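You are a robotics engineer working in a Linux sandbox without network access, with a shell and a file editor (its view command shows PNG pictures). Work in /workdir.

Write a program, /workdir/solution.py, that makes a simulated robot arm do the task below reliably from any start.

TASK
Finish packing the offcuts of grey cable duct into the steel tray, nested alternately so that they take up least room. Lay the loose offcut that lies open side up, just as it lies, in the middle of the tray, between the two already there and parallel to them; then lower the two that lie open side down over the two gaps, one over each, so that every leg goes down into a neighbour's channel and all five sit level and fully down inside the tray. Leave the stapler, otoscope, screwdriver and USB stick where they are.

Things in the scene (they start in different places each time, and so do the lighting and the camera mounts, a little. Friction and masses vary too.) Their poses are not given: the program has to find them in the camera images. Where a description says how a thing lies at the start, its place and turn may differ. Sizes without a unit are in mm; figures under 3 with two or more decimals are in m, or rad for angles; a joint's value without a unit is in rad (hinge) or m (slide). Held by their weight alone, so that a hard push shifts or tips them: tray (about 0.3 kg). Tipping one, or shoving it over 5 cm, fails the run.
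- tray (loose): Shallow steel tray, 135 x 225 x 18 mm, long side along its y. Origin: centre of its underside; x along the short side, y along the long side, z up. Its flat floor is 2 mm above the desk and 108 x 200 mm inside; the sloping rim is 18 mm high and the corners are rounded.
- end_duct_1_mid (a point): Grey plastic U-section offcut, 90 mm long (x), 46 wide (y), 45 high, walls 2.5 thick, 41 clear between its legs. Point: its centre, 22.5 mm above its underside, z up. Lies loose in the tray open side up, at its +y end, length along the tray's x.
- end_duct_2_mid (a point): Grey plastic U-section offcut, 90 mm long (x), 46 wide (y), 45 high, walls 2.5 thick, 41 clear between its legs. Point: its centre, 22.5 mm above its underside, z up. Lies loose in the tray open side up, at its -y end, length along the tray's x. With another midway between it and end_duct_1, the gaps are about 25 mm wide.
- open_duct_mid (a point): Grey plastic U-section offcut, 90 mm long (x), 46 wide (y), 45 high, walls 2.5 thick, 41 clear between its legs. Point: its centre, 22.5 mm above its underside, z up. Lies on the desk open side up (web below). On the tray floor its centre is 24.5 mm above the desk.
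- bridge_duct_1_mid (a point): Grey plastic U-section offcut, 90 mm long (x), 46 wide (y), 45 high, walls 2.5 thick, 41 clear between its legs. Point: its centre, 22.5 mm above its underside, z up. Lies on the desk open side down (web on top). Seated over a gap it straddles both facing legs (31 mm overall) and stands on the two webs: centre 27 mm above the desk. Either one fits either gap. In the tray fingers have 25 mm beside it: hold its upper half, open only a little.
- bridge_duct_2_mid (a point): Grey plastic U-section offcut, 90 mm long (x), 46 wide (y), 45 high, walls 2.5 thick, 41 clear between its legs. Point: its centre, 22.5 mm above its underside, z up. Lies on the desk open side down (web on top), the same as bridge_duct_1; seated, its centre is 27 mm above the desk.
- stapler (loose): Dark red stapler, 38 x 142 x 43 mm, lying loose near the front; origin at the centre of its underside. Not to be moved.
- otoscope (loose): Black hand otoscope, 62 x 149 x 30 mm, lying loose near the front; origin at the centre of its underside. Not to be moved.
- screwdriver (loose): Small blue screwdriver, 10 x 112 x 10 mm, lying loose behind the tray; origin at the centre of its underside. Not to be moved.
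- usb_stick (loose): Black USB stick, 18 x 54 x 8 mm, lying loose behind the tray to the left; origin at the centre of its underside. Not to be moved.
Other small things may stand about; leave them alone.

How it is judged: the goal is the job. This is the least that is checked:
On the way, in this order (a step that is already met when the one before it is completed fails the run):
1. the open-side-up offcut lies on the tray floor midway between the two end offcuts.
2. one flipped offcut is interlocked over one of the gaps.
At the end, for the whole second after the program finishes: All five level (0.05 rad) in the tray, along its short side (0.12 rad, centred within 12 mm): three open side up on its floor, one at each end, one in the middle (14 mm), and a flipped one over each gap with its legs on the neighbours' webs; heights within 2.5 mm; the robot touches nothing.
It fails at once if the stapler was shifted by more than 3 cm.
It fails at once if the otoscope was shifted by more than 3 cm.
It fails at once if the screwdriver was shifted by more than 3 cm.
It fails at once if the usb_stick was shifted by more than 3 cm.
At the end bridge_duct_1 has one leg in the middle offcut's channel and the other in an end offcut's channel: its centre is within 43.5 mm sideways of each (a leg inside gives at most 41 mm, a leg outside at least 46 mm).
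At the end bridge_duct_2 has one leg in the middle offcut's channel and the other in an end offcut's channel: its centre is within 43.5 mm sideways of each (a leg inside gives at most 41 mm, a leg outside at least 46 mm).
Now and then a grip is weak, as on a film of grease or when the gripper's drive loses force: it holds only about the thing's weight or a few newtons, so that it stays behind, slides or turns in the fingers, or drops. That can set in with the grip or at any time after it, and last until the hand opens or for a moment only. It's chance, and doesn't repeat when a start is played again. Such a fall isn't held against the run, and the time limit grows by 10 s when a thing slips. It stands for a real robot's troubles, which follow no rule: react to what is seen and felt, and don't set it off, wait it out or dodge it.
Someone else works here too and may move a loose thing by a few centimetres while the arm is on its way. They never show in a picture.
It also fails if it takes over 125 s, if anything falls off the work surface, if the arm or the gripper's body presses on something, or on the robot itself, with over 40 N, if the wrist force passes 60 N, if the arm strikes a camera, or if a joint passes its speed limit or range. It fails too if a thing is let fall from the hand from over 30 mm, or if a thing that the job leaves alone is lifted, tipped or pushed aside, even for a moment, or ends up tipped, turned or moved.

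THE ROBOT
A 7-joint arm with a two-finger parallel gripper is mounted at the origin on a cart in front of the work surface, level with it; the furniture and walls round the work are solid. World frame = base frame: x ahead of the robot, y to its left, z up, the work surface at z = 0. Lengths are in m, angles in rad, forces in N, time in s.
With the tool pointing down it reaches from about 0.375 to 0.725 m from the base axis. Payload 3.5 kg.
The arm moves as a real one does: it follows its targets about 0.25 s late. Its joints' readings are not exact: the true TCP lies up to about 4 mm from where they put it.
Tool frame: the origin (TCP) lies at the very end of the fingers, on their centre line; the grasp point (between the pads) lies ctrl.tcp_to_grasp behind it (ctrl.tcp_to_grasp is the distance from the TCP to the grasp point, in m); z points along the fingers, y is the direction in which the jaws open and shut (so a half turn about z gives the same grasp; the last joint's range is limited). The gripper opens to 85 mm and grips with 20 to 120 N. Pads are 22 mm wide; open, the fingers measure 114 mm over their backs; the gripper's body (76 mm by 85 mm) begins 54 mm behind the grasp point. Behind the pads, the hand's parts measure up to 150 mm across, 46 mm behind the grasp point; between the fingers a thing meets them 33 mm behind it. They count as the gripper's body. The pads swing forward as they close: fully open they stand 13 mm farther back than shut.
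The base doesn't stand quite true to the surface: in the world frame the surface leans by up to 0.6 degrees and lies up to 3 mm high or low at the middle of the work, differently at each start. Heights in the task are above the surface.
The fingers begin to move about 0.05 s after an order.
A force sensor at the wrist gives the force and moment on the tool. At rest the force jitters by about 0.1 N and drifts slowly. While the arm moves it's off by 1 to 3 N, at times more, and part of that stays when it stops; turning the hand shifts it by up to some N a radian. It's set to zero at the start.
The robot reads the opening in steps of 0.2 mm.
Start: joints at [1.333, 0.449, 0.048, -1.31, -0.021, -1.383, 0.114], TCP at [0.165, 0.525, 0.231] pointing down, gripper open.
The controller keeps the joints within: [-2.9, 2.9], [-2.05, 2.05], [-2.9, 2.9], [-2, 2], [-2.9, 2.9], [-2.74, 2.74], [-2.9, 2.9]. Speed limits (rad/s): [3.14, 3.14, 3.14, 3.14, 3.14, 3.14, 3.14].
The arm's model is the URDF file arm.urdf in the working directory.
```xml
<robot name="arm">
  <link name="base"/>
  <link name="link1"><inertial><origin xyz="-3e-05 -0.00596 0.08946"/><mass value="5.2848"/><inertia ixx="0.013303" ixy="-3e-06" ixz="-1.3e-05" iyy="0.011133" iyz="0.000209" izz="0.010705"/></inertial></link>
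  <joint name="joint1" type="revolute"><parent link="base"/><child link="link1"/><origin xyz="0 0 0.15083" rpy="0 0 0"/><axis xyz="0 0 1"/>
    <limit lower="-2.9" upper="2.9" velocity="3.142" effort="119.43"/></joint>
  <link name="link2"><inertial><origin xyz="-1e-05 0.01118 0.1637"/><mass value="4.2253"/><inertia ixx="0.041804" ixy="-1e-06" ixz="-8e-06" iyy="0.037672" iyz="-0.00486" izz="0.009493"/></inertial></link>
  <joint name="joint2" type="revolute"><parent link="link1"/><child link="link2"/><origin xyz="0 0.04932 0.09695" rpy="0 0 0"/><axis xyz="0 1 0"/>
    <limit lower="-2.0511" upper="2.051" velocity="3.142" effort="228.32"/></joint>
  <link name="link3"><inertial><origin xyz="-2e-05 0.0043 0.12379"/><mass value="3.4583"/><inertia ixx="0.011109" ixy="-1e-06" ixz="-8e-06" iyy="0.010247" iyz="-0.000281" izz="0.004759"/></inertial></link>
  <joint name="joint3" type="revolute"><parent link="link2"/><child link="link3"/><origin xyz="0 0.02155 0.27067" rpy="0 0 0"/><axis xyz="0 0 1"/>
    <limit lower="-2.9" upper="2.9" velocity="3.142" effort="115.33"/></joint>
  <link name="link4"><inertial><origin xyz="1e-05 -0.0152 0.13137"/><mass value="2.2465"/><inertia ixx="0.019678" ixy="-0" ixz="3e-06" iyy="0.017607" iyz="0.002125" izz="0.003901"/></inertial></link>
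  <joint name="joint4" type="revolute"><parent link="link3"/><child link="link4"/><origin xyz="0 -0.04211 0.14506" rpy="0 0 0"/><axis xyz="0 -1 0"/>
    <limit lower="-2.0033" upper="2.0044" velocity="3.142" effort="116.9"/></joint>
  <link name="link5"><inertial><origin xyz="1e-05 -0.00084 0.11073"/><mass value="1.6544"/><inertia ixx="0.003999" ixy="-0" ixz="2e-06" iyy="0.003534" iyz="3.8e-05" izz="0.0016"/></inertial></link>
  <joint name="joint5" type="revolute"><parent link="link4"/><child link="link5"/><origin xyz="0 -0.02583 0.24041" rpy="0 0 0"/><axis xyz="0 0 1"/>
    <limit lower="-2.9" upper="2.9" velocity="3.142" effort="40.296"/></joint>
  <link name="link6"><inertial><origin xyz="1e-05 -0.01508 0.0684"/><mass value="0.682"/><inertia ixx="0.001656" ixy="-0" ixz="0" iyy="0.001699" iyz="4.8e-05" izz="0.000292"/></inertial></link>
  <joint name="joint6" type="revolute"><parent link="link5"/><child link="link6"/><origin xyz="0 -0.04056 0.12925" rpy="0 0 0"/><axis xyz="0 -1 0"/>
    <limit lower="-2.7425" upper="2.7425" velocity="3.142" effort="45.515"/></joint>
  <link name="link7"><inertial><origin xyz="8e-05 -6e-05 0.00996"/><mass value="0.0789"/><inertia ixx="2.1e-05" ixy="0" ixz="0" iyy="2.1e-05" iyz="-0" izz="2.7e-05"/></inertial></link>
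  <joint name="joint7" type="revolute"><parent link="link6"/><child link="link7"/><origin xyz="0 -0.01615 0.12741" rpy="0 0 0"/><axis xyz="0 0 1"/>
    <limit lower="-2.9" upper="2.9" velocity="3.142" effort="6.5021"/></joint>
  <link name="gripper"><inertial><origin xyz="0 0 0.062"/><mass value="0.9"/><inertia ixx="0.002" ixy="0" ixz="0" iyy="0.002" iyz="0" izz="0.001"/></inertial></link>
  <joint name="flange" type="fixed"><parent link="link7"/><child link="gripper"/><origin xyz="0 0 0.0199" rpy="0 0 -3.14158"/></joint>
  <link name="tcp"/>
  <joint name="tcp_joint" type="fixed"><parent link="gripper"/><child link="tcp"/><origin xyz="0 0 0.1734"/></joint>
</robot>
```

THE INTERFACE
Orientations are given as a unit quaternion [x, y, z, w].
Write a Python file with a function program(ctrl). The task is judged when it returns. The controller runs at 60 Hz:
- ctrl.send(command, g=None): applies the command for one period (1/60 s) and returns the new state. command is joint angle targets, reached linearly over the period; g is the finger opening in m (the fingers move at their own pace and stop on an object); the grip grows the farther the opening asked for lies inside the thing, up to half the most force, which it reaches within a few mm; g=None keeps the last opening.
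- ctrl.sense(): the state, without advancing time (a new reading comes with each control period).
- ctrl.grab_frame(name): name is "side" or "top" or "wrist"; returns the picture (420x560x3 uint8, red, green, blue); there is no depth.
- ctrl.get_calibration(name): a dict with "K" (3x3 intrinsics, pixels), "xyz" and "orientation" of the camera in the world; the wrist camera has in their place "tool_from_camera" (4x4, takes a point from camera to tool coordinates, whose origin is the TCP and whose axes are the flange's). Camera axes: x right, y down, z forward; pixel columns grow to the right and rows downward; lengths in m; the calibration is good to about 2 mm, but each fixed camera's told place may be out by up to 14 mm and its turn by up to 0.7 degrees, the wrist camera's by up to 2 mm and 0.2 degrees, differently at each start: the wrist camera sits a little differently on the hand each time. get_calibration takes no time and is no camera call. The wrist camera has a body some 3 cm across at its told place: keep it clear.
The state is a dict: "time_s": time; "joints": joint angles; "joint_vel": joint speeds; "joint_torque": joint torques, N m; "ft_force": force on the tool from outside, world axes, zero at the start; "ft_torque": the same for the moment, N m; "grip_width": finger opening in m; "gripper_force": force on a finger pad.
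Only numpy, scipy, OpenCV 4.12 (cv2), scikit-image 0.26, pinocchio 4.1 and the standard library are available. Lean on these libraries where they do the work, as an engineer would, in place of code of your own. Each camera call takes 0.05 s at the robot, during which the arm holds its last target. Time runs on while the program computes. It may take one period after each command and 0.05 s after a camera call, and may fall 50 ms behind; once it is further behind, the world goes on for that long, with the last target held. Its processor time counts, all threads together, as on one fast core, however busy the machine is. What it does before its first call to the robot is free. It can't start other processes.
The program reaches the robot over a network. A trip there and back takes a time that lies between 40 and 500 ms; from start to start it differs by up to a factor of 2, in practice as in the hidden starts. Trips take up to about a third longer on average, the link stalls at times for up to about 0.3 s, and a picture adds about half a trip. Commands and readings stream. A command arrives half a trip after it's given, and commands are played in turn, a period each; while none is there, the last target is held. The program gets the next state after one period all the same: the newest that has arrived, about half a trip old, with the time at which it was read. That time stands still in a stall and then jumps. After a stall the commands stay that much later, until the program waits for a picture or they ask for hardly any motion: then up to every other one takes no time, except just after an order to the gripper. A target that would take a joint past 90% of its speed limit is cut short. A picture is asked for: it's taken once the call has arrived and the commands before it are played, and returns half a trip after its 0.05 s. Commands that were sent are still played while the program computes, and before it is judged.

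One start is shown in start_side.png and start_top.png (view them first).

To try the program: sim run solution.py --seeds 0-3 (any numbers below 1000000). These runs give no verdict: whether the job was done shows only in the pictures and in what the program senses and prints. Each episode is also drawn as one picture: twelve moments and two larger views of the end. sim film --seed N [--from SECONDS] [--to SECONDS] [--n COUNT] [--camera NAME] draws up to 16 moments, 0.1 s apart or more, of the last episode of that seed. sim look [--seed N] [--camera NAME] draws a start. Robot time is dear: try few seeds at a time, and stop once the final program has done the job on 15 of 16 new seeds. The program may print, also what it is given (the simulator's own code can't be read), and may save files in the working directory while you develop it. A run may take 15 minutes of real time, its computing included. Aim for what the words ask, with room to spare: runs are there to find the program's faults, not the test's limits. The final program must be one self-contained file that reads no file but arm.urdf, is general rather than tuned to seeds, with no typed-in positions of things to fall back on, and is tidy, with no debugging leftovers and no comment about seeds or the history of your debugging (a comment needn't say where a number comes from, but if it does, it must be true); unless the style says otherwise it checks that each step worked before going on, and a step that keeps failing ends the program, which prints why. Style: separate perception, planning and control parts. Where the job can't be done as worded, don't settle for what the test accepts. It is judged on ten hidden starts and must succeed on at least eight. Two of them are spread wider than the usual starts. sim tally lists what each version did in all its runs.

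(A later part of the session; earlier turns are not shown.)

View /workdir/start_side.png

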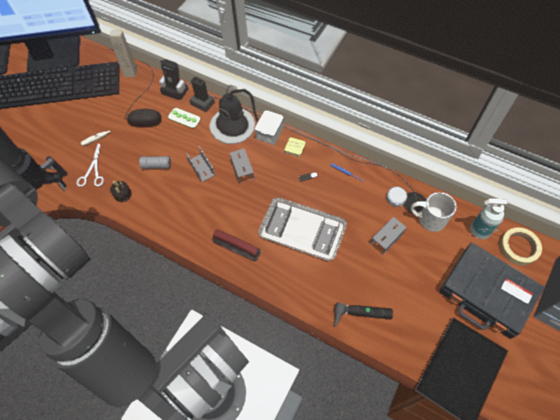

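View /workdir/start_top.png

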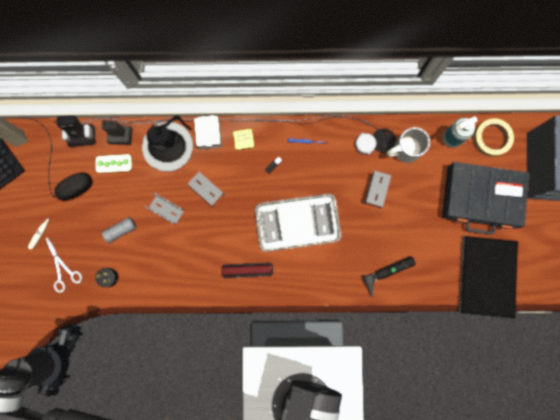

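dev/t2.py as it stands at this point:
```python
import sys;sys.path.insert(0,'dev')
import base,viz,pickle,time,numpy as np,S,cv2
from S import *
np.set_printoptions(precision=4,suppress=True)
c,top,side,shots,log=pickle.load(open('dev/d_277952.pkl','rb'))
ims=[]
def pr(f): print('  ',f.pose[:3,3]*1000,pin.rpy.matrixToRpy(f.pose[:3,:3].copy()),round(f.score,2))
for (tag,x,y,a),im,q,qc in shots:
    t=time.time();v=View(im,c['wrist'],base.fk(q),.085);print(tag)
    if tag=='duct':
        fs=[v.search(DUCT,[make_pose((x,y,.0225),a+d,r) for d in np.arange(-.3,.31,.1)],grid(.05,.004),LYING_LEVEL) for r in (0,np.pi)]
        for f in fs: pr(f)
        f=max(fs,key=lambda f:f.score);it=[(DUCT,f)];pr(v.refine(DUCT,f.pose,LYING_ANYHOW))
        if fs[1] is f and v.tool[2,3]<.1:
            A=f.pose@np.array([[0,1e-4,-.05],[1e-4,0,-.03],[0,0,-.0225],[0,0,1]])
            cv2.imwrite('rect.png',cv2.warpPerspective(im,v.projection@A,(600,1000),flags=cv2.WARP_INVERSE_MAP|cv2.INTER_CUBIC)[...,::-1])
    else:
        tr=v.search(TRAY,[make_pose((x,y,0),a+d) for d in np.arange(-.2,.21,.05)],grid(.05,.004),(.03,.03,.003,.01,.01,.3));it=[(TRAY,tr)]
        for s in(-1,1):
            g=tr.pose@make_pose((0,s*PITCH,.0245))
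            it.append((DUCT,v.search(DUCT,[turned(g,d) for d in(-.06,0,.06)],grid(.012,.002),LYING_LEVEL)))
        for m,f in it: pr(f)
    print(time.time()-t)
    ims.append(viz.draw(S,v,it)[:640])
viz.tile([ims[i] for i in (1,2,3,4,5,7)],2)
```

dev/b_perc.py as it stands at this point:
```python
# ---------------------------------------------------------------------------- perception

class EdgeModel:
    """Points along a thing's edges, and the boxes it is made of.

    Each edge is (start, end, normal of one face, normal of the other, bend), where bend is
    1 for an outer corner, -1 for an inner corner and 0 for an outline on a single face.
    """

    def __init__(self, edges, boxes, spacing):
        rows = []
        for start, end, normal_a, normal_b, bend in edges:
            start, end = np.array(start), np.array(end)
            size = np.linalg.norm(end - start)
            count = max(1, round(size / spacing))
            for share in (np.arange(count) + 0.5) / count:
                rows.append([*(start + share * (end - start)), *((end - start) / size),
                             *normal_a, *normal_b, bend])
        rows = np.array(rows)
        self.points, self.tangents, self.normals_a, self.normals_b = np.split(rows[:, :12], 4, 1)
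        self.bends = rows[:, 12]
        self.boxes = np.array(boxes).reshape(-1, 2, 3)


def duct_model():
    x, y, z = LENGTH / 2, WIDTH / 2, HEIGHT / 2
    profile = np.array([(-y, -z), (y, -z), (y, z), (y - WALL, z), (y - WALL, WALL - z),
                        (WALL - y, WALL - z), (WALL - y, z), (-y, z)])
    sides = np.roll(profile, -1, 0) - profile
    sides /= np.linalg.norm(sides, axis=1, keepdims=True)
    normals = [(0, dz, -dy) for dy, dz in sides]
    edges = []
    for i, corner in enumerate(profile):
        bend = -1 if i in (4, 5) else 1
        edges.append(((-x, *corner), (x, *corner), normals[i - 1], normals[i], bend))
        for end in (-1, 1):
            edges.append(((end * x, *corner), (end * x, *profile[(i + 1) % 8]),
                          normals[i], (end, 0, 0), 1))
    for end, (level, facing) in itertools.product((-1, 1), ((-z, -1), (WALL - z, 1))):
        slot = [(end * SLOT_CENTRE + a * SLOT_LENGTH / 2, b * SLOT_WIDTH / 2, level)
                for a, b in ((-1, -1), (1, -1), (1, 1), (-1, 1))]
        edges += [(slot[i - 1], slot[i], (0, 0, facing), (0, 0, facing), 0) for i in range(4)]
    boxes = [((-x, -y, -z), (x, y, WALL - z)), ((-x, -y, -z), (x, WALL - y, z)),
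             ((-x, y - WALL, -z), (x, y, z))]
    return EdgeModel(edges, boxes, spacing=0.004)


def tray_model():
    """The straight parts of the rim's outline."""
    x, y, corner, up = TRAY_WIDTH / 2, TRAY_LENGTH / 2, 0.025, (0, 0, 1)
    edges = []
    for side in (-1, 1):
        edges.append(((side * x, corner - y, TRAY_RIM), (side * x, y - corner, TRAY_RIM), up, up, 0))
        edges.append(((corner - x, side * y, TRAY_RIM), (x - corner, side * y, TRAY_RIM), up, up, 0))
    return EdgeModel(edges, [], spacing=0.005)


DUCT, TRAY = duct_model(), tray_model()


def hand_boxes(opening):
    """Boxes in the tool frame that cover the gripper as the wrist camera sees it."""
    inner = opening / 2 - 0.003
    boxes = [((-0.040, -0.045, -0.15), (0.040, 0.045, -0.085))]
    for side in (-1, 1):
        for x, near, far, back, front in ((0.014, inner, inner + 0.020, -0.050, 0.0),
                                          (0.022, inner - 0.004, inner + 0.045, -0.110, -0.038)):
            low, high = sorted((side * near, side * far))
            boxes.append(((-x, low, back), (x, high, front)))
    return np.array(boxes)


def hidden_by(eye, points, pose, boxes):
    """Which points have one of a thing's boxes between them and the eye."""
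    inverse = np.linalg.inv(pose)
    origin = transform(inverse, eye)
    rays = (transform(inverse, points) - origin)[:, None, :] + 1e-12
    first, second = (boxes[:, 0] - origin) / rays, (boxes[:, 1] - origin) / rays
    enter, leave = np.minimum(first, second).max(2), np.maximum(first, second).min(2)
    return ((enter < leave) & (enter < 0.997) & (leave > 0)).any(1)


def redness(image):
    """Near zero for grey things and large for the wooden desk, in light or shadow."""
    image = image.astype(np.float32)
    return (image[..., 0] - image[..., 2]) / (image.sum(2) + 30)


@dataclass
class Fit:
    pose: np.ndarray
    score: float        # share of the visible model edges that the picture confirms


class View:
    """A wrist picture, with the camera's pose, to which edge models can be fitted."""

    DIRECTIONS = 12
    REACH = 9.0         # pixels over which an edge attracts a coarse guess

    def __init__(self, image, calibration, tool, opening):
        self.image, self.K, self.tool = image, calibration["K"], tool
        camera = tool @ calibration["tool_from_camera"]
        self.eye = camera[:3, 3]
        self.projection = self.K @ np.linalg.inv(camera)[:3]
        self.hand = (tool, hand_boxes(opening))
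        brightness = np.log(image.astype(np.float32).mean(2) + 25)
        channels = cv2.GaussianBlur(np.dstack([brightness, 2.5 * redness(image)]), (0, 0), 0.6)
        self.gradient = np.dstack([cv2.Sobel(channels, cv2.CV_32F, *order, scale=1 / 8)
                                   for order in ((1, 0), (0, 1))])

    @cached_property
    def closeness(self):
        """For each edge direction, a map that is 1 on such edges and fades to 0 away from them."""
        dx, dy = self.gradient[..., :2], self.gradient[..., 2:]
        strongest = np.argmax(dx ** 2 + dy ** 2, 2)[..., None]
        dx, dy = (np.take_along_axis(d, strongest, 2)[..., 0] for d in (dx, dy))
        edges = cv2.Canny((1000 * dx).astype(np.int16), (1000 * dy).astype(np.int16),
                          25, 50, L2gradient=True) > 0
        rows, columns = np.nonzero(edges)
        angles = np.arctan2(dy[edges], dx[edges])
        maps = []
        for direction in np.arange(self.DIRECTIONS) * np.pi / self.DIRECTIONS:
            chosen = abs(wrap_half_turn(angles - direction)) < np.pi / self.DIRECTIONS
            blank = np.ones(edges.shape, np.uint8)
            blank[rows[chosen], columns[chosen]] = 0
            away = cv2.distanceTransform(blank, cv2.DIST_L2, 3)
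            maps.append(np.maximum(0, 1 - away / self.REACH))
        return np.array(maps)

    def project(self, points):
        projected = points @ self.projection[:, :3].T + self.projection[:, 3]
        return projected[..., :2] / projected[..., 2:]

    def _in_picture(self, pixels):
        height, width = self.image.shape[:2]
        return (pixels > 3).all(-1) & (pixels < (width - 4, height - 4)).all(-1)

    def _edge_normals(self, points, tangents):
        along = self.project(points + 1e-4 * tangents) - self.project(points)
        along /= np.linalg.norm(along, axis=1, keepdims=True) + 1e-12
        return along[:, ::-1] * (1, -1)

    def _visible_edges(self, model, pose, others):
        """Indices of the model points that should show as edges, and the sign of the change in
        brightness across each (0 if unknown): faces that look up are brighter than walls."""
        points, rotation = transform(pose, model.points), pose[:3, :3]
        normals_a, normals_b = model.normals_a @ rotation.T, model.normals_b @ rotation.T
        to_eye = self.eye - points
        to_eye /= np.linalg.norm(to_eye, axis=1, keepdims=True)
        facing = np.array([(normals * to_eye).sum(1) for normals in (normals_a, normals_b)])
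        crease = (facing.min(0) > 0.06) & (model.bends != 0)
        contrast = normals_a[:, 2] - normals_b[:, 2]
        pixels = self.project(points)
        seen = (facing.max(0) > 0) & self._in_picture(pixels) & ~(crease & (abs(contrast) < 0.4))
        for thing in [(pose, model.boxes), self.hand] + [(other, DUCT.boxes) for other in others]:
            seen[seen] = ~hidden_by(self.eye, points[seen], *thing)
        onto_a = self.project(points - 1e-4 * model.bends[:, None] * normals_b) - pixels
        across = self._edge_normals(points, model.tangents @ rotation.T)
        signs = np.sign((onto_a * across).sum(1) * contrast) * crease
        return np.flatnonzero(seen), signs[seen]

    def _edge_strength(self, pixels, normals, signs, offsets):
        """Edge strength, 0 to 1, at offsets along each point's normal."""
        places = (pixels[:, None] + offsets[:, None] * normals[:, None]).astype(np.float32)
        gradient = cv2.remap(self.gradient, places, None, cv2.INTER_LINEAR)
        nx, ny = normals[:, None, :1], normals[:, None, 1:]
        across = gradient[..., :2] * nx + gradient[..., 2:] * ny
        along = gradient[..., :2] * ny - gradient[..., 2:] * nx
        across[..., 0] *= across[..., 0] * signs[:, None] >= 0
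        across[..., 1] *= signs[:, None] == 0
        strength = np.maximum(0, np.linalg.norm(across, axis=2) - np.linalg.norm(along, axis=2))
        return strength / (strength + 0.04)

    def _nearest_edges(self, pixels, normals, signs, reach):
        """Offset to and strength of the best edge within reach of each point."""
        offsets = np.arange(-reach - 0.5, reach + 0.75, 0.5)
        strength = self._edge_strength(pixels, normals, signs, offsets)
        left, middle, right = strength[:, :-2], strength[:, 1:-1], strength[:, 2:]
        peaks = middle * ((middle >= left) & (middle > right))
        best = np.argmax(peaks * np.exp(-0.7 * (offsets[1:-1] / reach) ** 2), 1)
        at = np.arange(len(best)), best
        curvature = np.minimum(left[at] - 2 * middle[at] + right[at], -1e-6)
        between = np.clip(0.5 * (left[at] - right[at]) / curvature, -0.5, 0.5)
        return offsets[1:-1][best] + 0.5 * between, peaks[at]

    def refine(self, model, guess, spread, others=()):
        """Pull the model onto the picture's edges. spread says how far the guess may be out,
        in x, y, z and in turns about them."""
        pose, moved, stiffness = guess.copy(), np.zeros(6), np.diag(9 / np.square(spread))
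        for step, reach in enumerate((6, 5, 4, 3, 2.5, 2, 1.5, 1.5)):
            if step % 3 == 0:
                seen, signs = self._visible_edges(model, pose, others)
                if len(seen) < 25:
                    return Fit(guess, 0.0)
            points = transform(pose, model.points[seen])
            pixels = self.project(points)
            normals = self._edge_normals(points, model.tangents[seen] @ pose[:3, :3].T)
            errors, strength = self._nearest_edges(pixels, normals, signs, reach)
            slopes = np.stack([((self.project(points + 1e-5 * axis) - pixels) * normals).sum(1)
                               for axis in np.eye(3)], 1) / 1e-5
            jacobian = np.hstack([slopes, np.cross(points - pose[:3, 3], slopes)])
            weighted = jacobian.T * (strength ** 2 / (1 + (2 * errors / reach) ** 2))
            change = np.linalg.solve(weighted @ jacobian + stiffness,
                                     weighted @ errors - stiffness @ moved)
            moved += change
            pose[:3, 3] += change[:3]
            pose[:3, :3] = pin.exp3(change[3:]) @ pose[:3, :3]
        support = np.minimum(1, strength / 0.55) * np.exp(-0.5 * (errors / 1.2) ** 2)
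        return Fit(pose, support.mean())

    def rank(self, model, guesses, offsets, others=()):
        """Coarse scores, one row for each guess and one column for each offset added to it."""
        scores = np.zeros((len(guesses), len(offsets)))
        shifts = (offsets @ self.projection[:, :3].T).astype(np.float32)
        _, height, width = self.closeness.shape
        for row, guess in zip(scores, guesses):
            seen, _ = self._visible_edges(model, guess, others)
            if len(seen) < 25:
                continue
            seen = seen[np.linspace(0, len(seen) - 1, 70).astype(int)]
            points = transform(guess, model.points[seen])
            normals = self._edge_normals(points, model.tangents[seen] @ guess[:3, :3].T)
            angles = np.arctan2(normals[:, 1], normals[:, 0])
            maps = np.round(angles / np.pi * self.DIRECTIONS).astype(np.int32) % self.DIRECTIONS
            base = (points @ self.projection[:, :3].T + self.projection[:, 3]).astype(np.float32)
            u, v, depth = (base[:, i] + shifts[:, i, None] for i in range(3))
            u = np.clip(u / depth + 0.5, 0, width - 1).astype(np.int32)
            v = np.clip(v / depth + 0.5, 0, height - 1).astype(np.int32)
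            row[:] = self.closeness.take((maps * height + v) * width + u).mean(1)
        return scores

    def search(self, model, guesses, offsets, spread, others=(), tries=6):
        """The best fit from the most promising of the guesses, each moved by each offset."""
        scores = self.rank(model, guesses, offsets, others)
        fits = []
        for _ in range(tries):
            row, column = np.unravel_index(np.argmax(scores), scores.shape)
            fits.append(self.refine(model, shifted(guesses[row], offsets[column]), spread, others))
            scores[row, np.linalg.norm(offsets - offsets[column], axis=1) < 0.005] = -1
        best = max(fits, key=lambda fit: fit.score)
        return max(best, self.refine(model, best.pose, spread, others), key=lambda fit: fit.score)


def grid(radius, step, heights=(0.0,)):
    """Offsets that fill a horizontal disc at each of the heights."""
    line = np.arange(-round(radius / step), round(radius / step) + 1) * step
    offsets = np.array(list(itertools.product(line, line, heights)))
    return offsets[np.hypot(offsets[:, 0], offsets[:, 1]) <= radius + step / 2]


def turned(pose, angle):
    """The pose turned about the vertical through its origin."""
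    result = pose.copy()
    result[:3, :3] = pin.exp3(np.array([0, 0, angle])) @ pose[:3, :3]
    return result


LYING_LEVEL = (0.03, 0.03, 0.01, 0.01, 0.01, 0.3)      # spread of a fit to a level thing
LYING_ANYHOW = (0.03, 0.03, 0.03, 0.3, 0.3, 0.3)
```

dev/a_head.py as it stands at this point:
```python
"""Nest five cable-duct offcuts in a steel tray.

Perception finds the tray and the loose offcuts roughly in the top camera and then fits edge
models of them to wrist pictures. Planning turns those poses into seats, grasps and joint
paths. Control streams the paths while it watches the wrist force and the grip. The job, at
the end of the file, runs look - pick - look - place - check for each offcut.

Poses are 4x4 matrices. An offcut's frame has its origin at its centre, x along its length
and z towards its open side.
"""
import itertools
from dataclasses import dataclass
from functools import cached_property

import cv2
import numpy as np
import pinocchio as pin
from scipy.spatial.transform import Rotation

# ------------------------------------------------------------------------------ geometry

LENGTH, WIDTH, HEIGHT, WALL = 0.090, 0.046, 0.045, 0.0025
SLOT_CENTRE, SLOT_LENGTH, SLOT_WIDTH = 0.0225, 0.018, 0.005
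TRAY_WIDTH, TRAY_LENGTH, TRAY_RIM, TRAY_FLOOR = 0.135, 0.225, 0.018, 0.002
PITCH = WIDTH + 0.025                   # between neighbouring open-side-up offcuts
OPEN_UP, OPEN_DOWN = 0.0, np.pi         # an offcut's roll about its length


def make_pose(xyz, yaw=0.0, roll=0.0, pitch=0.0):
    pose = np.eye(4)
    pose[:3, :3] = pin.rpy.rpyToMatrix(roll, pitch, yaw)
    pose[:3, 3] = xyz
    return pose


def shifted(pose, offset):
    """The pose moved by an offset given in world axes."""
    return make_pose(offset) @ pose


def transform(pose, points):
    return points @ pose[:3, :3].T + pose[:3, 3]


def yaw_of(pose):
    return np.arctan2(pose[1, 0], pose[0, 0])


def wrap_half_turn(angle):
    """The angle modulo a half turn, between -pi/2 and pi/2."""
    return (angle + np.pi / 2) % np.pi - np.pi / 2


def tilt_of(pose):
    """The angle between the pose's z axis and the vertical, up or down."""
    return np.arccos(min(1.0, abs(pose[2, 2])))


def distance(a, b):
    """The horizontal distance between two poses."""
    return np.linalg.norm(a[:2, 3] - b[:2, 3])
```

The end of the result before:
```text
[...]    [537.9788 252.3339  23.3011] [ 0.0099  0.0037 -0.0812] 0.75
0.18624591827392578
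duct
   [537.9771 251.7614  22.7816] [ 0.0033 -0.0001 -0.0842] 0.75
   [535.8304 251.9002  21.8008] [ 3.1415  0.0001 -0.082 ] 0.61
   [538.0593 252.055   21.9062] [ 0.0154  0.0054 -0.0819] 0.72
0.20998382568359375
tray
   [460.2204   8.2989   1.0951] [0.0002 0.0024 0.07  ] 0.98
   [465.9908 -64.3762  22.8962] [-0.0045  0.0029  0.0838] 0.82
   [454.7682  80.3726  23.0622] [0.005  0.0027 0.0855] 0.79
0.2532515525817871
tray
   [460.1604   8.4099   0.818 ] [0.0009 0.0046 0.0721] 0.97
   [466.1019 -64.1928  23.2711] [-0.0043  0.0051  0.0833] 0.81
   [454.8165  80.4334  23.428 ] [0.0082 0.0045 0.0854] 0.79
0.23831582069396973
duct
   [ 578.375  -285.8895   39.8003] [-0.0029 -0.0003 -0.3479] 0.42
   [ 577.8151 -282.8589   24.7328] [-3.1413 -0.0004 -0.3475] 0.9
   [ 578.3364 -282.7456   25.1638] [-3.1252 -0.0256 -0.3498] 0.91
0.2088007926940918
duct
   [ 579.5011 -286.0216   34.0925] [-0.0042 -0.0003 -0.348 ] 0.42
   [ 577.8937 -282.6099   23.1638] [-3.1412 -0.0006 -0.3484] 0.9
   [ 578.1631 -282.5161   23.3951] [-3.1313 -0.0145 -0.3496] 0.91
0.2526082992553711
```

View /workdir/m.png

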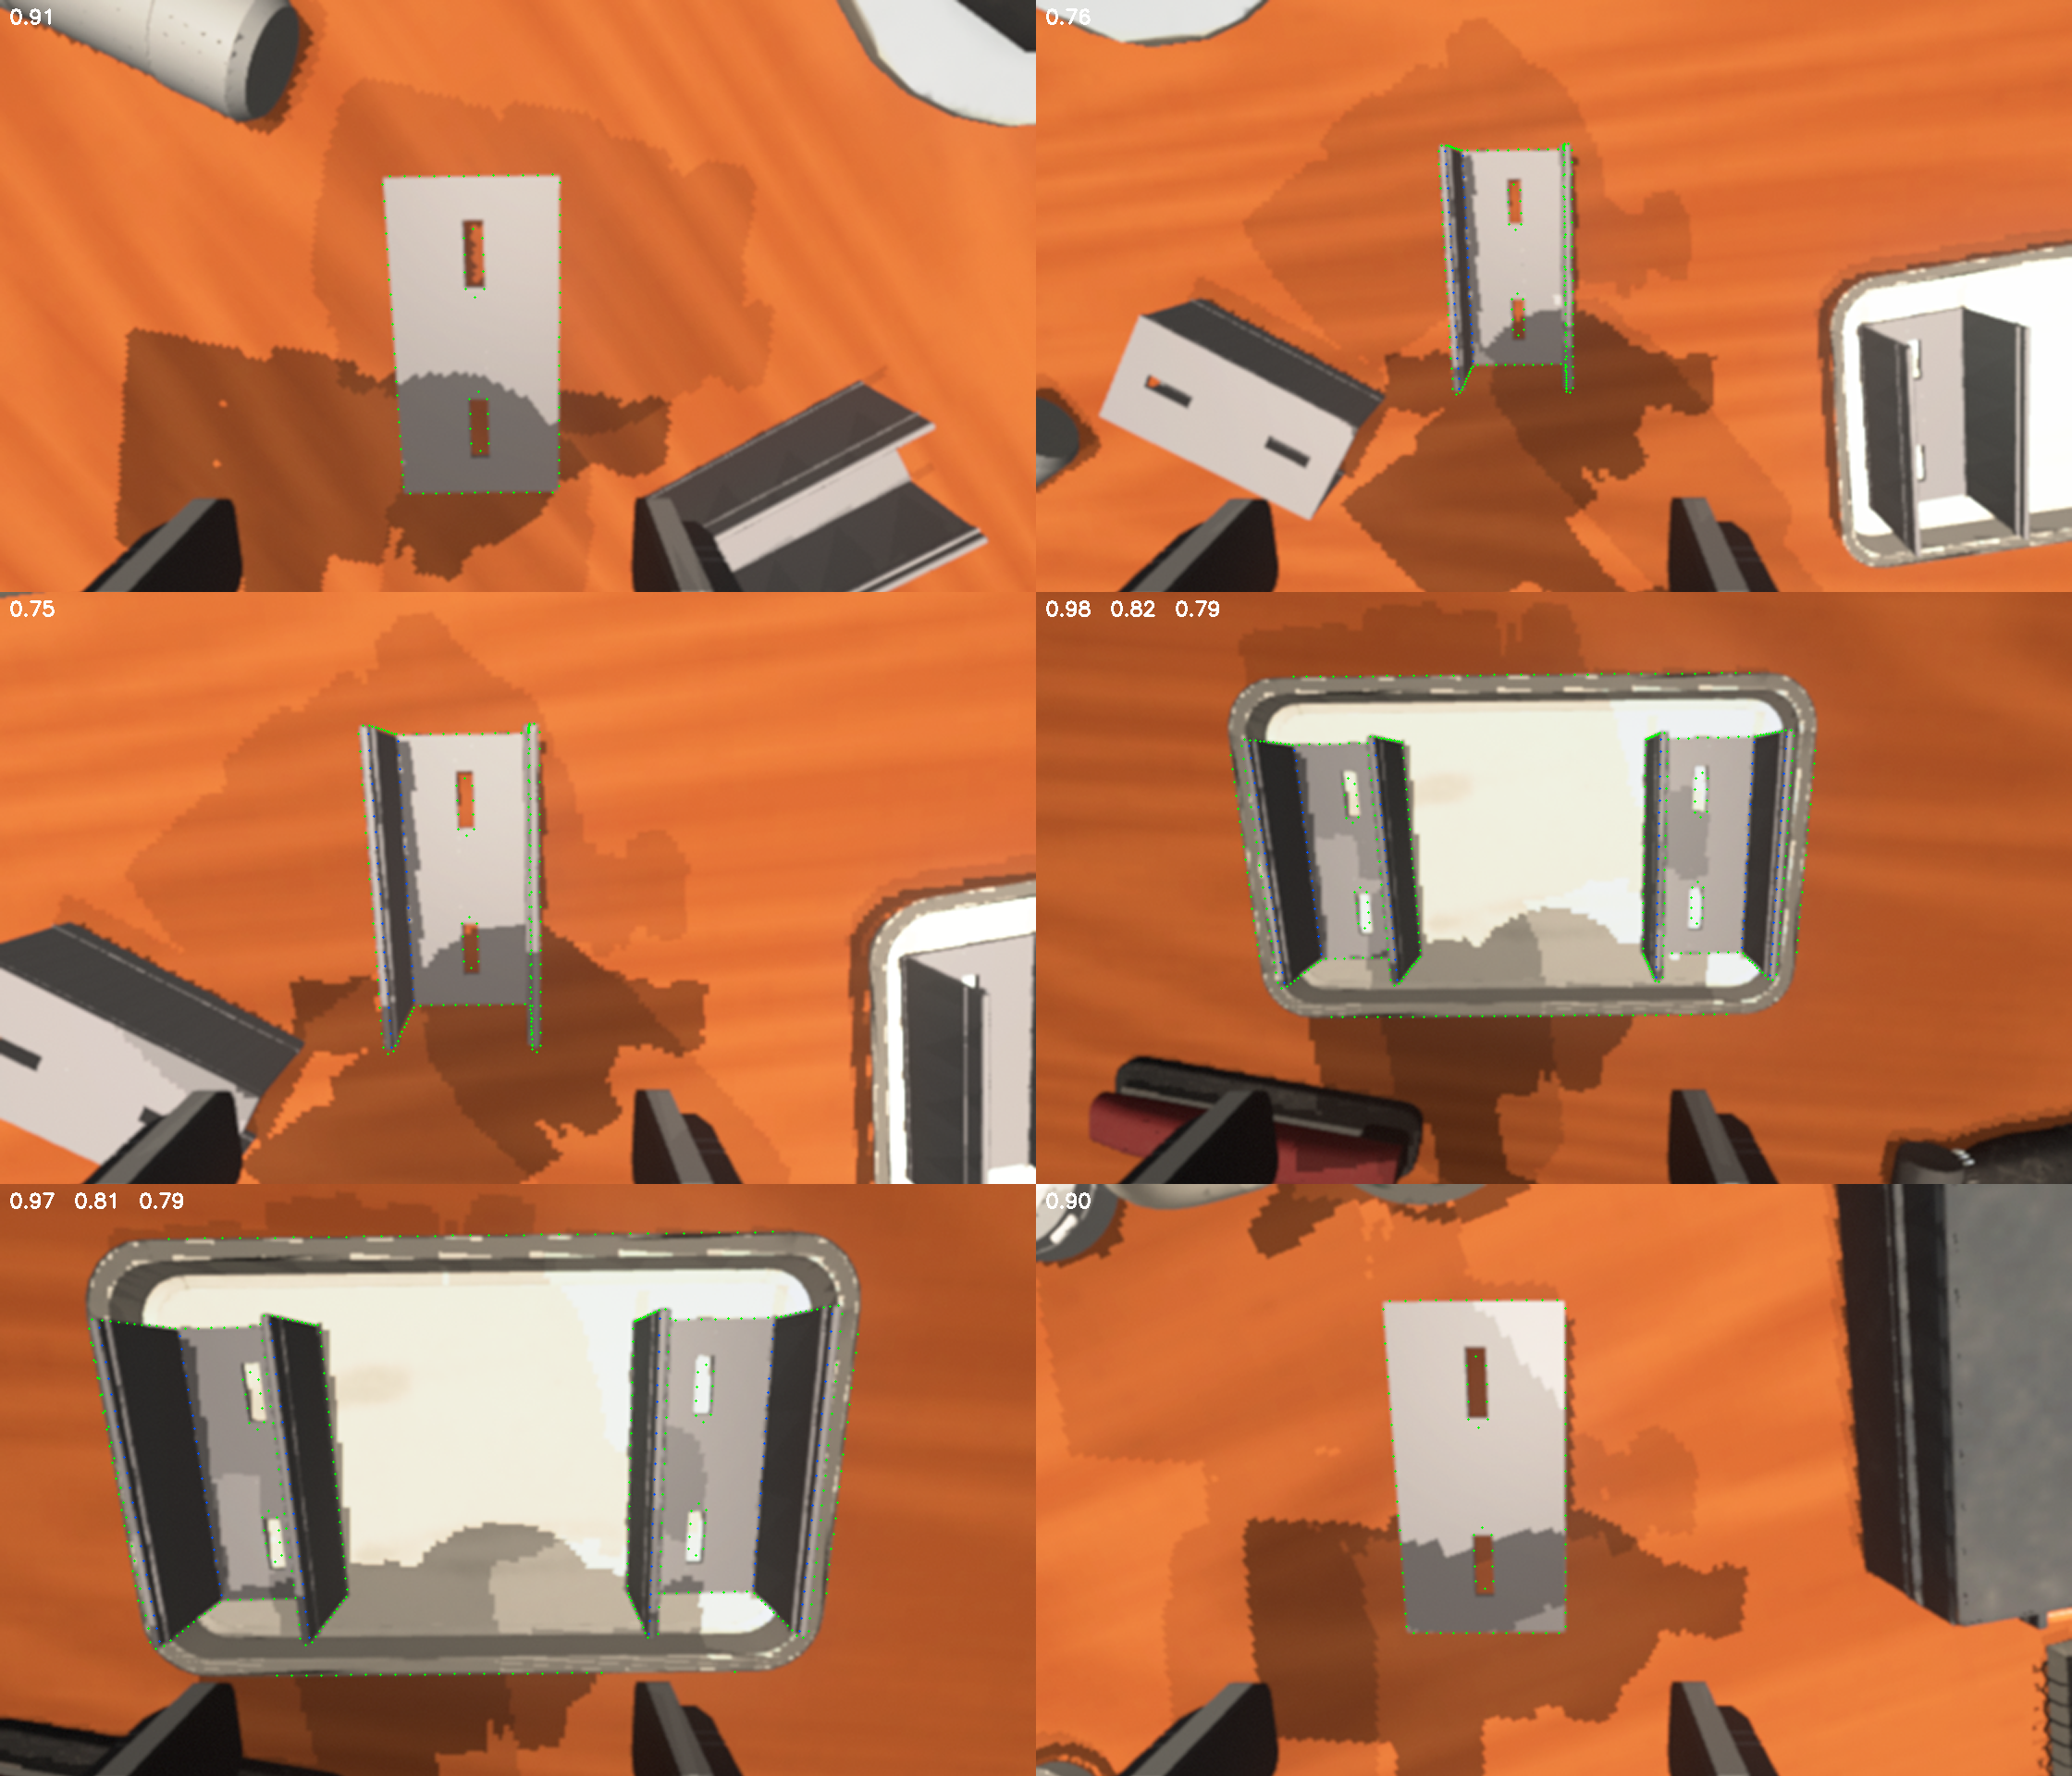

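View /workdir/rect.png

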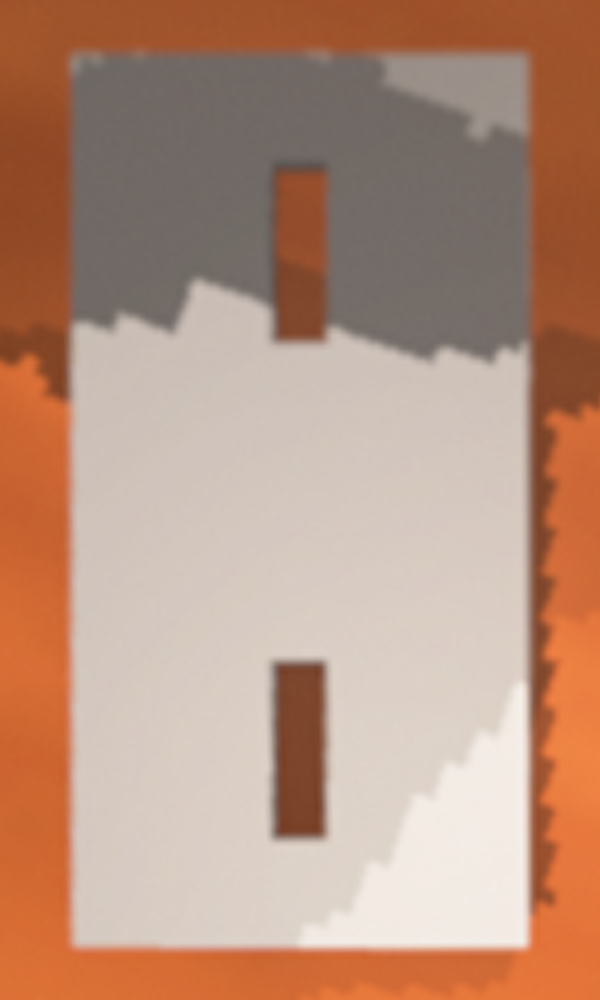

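```bash
cd /workdir; sed -i 's/SLOT_WIDTH = 0.0225, 0.018, 0.005/SLOT_WIDTH = 0.025, 0.018, 0.0055/' dev/a_head.py
python - <<'E'
s=open('dev/b_perc.py').read()
a=s.index("        brightness = np.log");b=s.index("    @cached_property")
s=s[:a]+'''        colours = image.astype(np.float32)
        brightness = colours.mean(2)
        channels = np.dstack([brightness, 0.8 * (colours[..., 0] - colours[..., 2])])
        exposure = cv2.GaussianBlur(brightness, (0, 0), 4)[..., None] + 25
        self.gradient = np.dstack([cv2.Sobel(channels, cv2.CV_32F, *order, scale=1 / 8)
                                   for order in ((1, 0), (0, 1))]) / exposure

'''+s[b:]
open('dev/b_perc.py','w').write(s)
E
cat dev/a_head.py dev/b_perc.py > dev/S.py; OMP_NUM_THREADS=1 python dev/t2.py
cat > dev/t3.py <<'E'
exec(open('dev/t2.py').read().split('for (tag')[0])
import matplotlib; matplotlib.use('Agg'); import matplotlib.pyplot as plt
E
cat > dev/t3.py <<'E'
exec(open('dev/t2.py').read().split('for (tag')[0])
# rectify onto end plane of duct, and draw the nominal profile
out=[]
for si,g in ((5,make_pose((.4661,-.0642,.0233),.083)),(5,make_pose((.4548,.0804,.0234),.085)),(3,make_pose((.538,.2518,.022),-.084)),(1,make_pose((.538,.2518,.022),-.084)),(0,make_pose((.538,.2518,.022),-.084))):
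    _,im,q,_=shots[si];v=View(im,c['wrist'],base.fk(q),.085);f=v.refine(DUCT,g,LYING_LEVEL);pr(f)
    acc=0
    for x in np.linspace(-.03,.03,30):
        A=f.pose@np.array([[0,0,x],[-1e-4,0,.03],[0,-1e-4,.03],[0,0,1]])
        acc=acc+cv2.warpPerspective(im,v.projection@A,(600,600),flags=cv2.WARP_INVERSE_MAP|cv2.INTER_CUBIC)[...,::-1]/30
    acc=acc.astype('u1')
    cv2.polylines(acc,[np.array([(70,75),(95,75),(95,500),(505,500),(505,75),(530,75),(530,525),(70,525)])],True,(0,255,0))
    out.append(acc)
viz.tile(out,3)
E
python dev/t3.py
```

View /workdir/m.png

```text
duct
   [493.2778 366.7197  38.4111] [-0.0075  0.0004  0.9618] 0.44
   [491.1191 368.0313  22.9049] [-3.1415 -0.0002  0.953 ] 0.98
   [490.9897 368.3424  23.0933] [-3.1273 -0.0094  0.9524] 0.98
0.5214219093322754
duct
   [491.1589 368.0507  22.2542] [ 0.0004 -0.0019  0.9519] 0.38
   [491.0636 367.9199  22.0373] [-3.1414 -0.0001  0.9523] 0.97
   [490.8114 368.0788  21.9855] [-3.1268  0.0001  0.952 ] 0.97
0.32569241523742676
duct
   [537.8562 252.2684  22.9051] [ 0.0019  0.0004 -0.0829] 0.82
   [536.1504 252.3863  21.5165] [ 3.1416  0.0002 -0.0806] 0.63
   [537.9802 252.5983  21.7886] [ 0.0142  0.0094 -0.0796] 0.82
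0.2739419937133789
duct
   [537.919  251.7864  22.3574] [ 0.0013 -0.0001 -0.0847] 0.78
   [535.7806 252.0739  20.7174] [ 3.1416  0.0003 -0.0791] 0.6
   [538.0304 252.0369  21.5448] [ 0.0111  0.0062 -0.0817] 0.75
0.2626810073852539
tray
   [460.2526   8.3283   1.0584] [-0.0007  0.002   0.0709] 0.98
   [466.0652 -64.3276  22.7647] [-0.0031  0.0028  0.0825] 0.86
   [454.8478  80.3163  23.1281] [0.0039 0.0027 0.0857] 0.84
0.3191831111907959
tray
   [460.2047   8.4683   0.7734] [0.0005 0.0035 0.0725] 0.98
   [466.145  -64.1401  23.352 ] [-0.0031  0.0043  0.083 ] 0.85
   [454.88    80.3741  23.5267] [0.0059 0.0041 0.0863] 0.84
0.31522154808044434
duct
   [ 578.4262 -285.6943   37.5856] [-0.0044 -0.0003 -0.3467] 0.46
   [ 577.7882 -282.6918   23.4237] [-3.1415  0.0001 -0.3471] 0.97
   [ 577.9478 -282.694    23.7443] [-3.1372 -0.0093 -0.3487] 0.98
0.23580050468444824
duct
   [ 579.4388 -285.8741   33.3722] [-0.0032 -0.0001 -0.3473] 0.44
   [ 577.8329 -282.5237   22.7421] [-3.1414 -0.0003 -0.348 ] 0.96
   [ 577.9531 -282.3559   22.7009] [-3.1324 -0.0035 -0.3481] 0.97
0.19853734970092773
   [466.0983 -64.122   23.395 ] [-0.002   0.0008  0.0839] 0.84
   [454.8582  80.3285  23.5948] [0.0035 0.0008 0.0848] 0.84
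   [537.9199 251.7863  22.3487] [ 0.0013 -0.0001 -0.0848] 0.78
   [537.0967 251.2788  19.7003] [-0.0028  0.0007 -0.079 ] 0.88
   [537.1248 251.589   20.227 ] [-0.004   0.0004 -0.0799] 0.89
```

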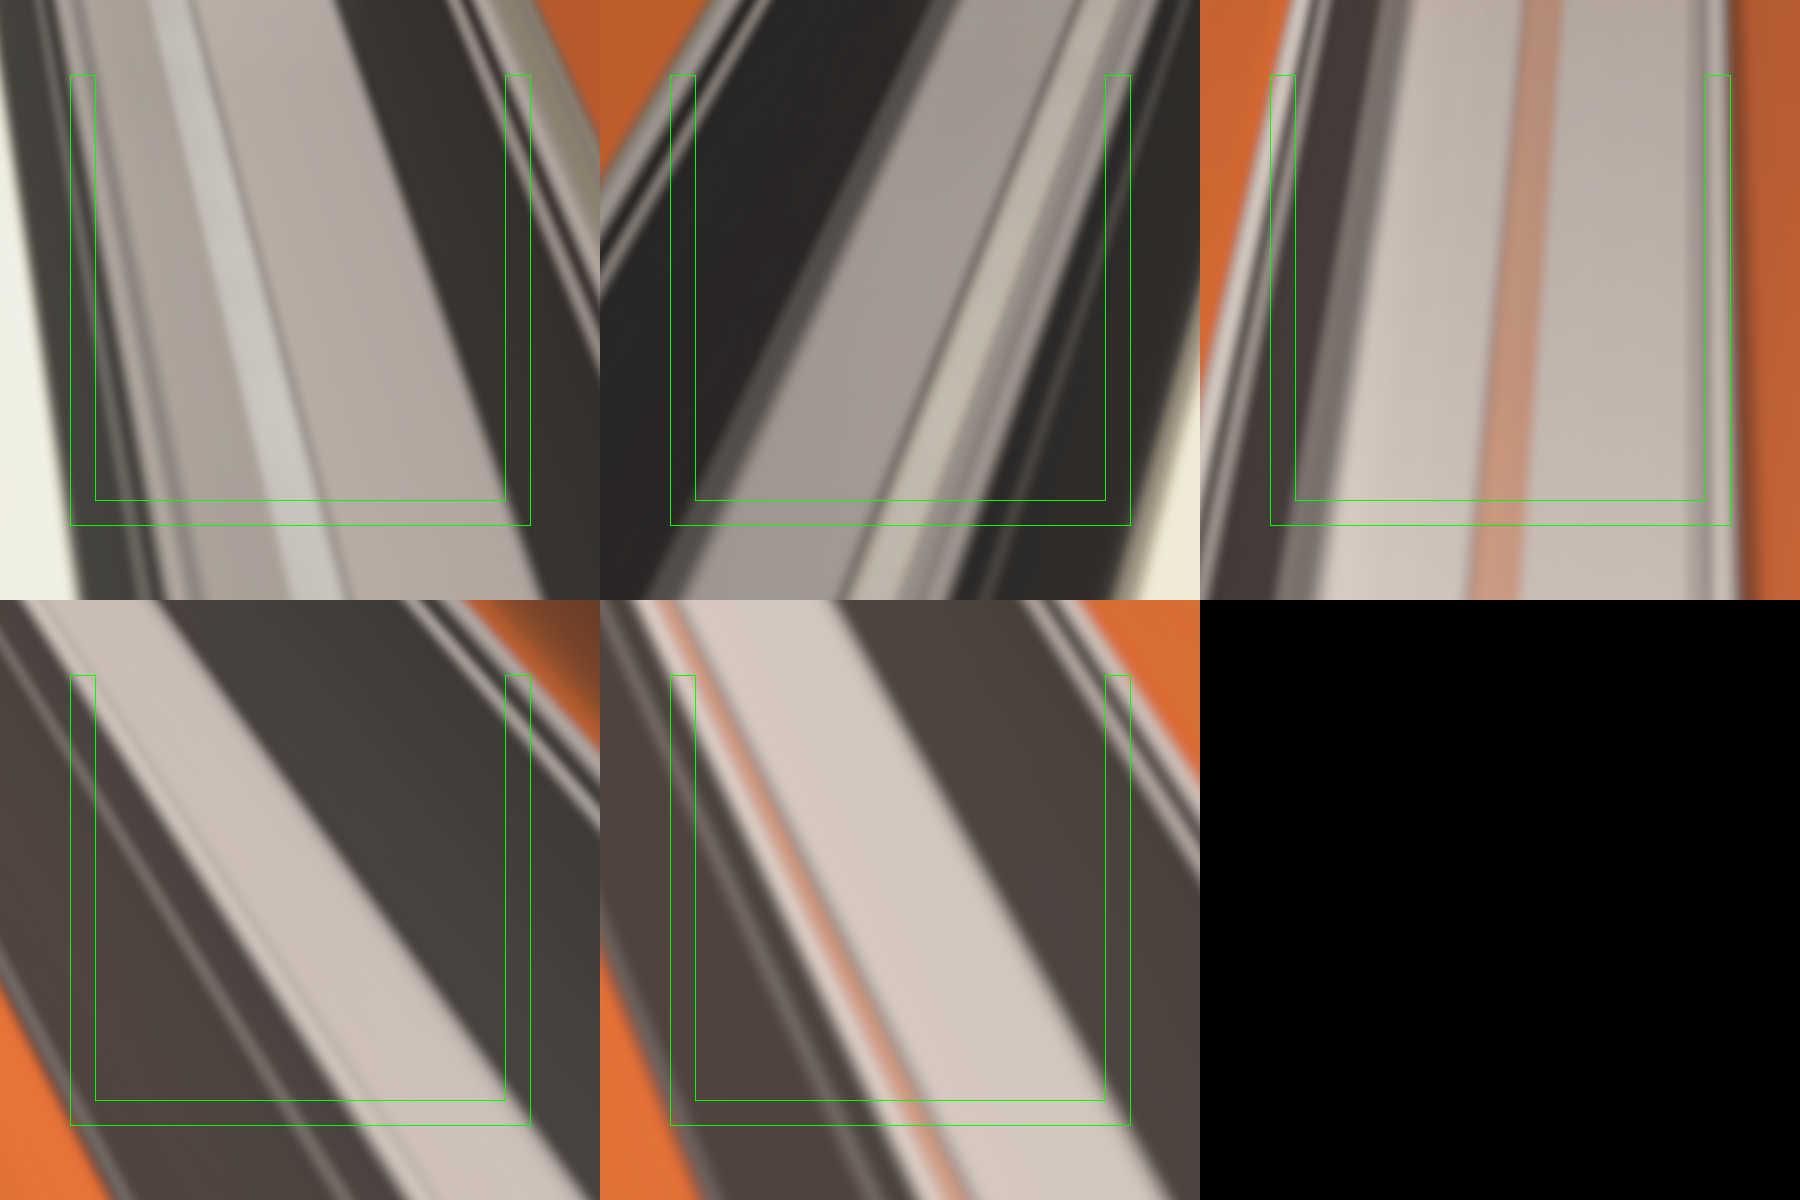

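```bash
cd /workdir; cat > dev/t4.py <<'E'
exec(open('dev/t2.py').read().split('for (tag')[0])
K=c['wrist']['K']
obs={'open':(make_pose((.538,.2518,.022),-.084),(0,1,2,3)),'b':(make_pose((.491,.368,.022),.952,np.pi),(0,1,2)),'e':(make_pose((.4548,.0804,.0234),.085),(2,4,5)),'e2':(make_pose((.4661,-.0642,.0233),.083),(4,5))}
for k1 in (0,-.02,-.04,-.06):
  print('k1',k1)
  V=[View(cv2.undistort(im,K,np.array([k1,0,0,0])),c['wrist'],base.fk(q),.085) for _,im,q,_ in shots]
  for n,(g,ids) in obs.items():
    print(n,*[(lambda f:(str(f.pose[:3,3].round(4)*1000),round(float(f.score),2)))(V[i].refine(DUCT,V[i].refine(DUCT,g,LYING_LEVEL).pose,LYING_LEVEL)) for i in ids])
  for i in (4,5): pr(V[i].refine(TRAY,make_pose((.4602,.0084,0),.072),LYING_LEVEL))
E
python dev/t4.py
```

```text
k1 0
open ('[537.1 251.5  20.2]', 0.89) ('[537.2 251.1  19.5]', 0.88) ('[537.9 252.3  22.9]', 0.82) ('[537.9 251.8  22.3]', 0.78)
b ('[491.1 368.   22.9]', 0.98) ('[491.1 367.9  22. ]', 0.97) ('[490.8 368.7  21. ]', 0.95)
e ('[453.   78.7  22.5]', 0.76) ('[454.8  80.3  23.2]', 0.84) ('[454.9  80.3  23.6]', 0.85)
e2 ('[466.  -64.3  22.8]', 0.86) ('[466.1 -64.1  23.4]', 0.84)
   [460.256    8.3178   1.068 ] [-0.0004  0.001   0.0709] 0.98
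   [460.2078   8.4774   0.7948] [0.0002 0.0019 0.0724] 0.97
k1 -0.02
open ('[537.3 252.1  21.7]', 0.89) ('[537.1 252.4  22.3]', 0.88) ('[538.  252.2  23.4]', 0.82) ('[538.1 251.7  22.8]', 0.79)
b ('[491.2 368.1  23.3]', 0.98) ('[491.1 368.   22.3]', 0.97) ('[491.7 368.1  23.7]', 0.93)
e ('[452.   75.9  17.2]', 0.6) ('[455.2  80.1  24.8]', 0.82) ('[455.3  80.   25.6]', 0.82)
e2 ('[466.3 -64.2  23.9]', 0.86) ('[466.3 -64.   24.4]', 0.85)
   [460.6498   8.4554   2.1794] [-0.0003  0.0007  0.0703] 0.99
   [460.5851   8.6138   2.0341] [0.0009 0.0007 0.0716] 0.98
k1 -0.04
open ('[537.4 252.7  23.3]', 0.9) ('[537.  253.6  24.9]', 0.84) ('[538.2 252.2  24. ]', 0.82) ('[538.3 251.7  23.2]', 0.8)
b ('[491.3 368.2  23.6]', 0.98) ('[491.2 368.1  22.5]', 0.97) ('[492.5 367.5  26.4]', 0.9)
e ('[452.   74.8  16.2]', 0.68) ('[455.6  79.9  26.2]', 0.81) ('[455.5  81.4  20. ]', 0.65)
e2 ('[466.5 -64.1  25. ]', 0.86) ('[466.6 -63.9  25.4]', 0.84)
   [461.0337   8.5576   3.2928] [0.     0.0002 0.07  ] 0.97
   [461.5096   7.3087   0.1253] [ 0.0003 -0.0006  0.0702] 0.68
k1 -0.06
open ('[537.6 253.3  25. ]', 0.89) ('[538.6 251.   20.8]', 0.73) ('[538.4 252.1  24.5]', 0.82) ('[538.4 251.7  23.7]', 0.8)
b ('[491.4 368.3  24. ]', 0.98) ('[491.3 368.2  22.8]', 0.97) ('[493.2 366.9  28.8]', 0.87)
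e ('[453.4  76.1  20.7]', 0.69) ('[455.8  80.9  19.4]', 0.71) ('[455.9  81.1  21.8]', 0.65)
e2 ('[466.8 -64.   25.9]', 0.85) ('[466.9 -63.7  26.4]', 0.84)
   [461.3996   8.6692   4.4105] [ 0.0004 -0.0004  0.0692] 0.96
   [461.5756   7.6734   1.9926] [-0.0013  0.0009  0.0645] 0.7
```

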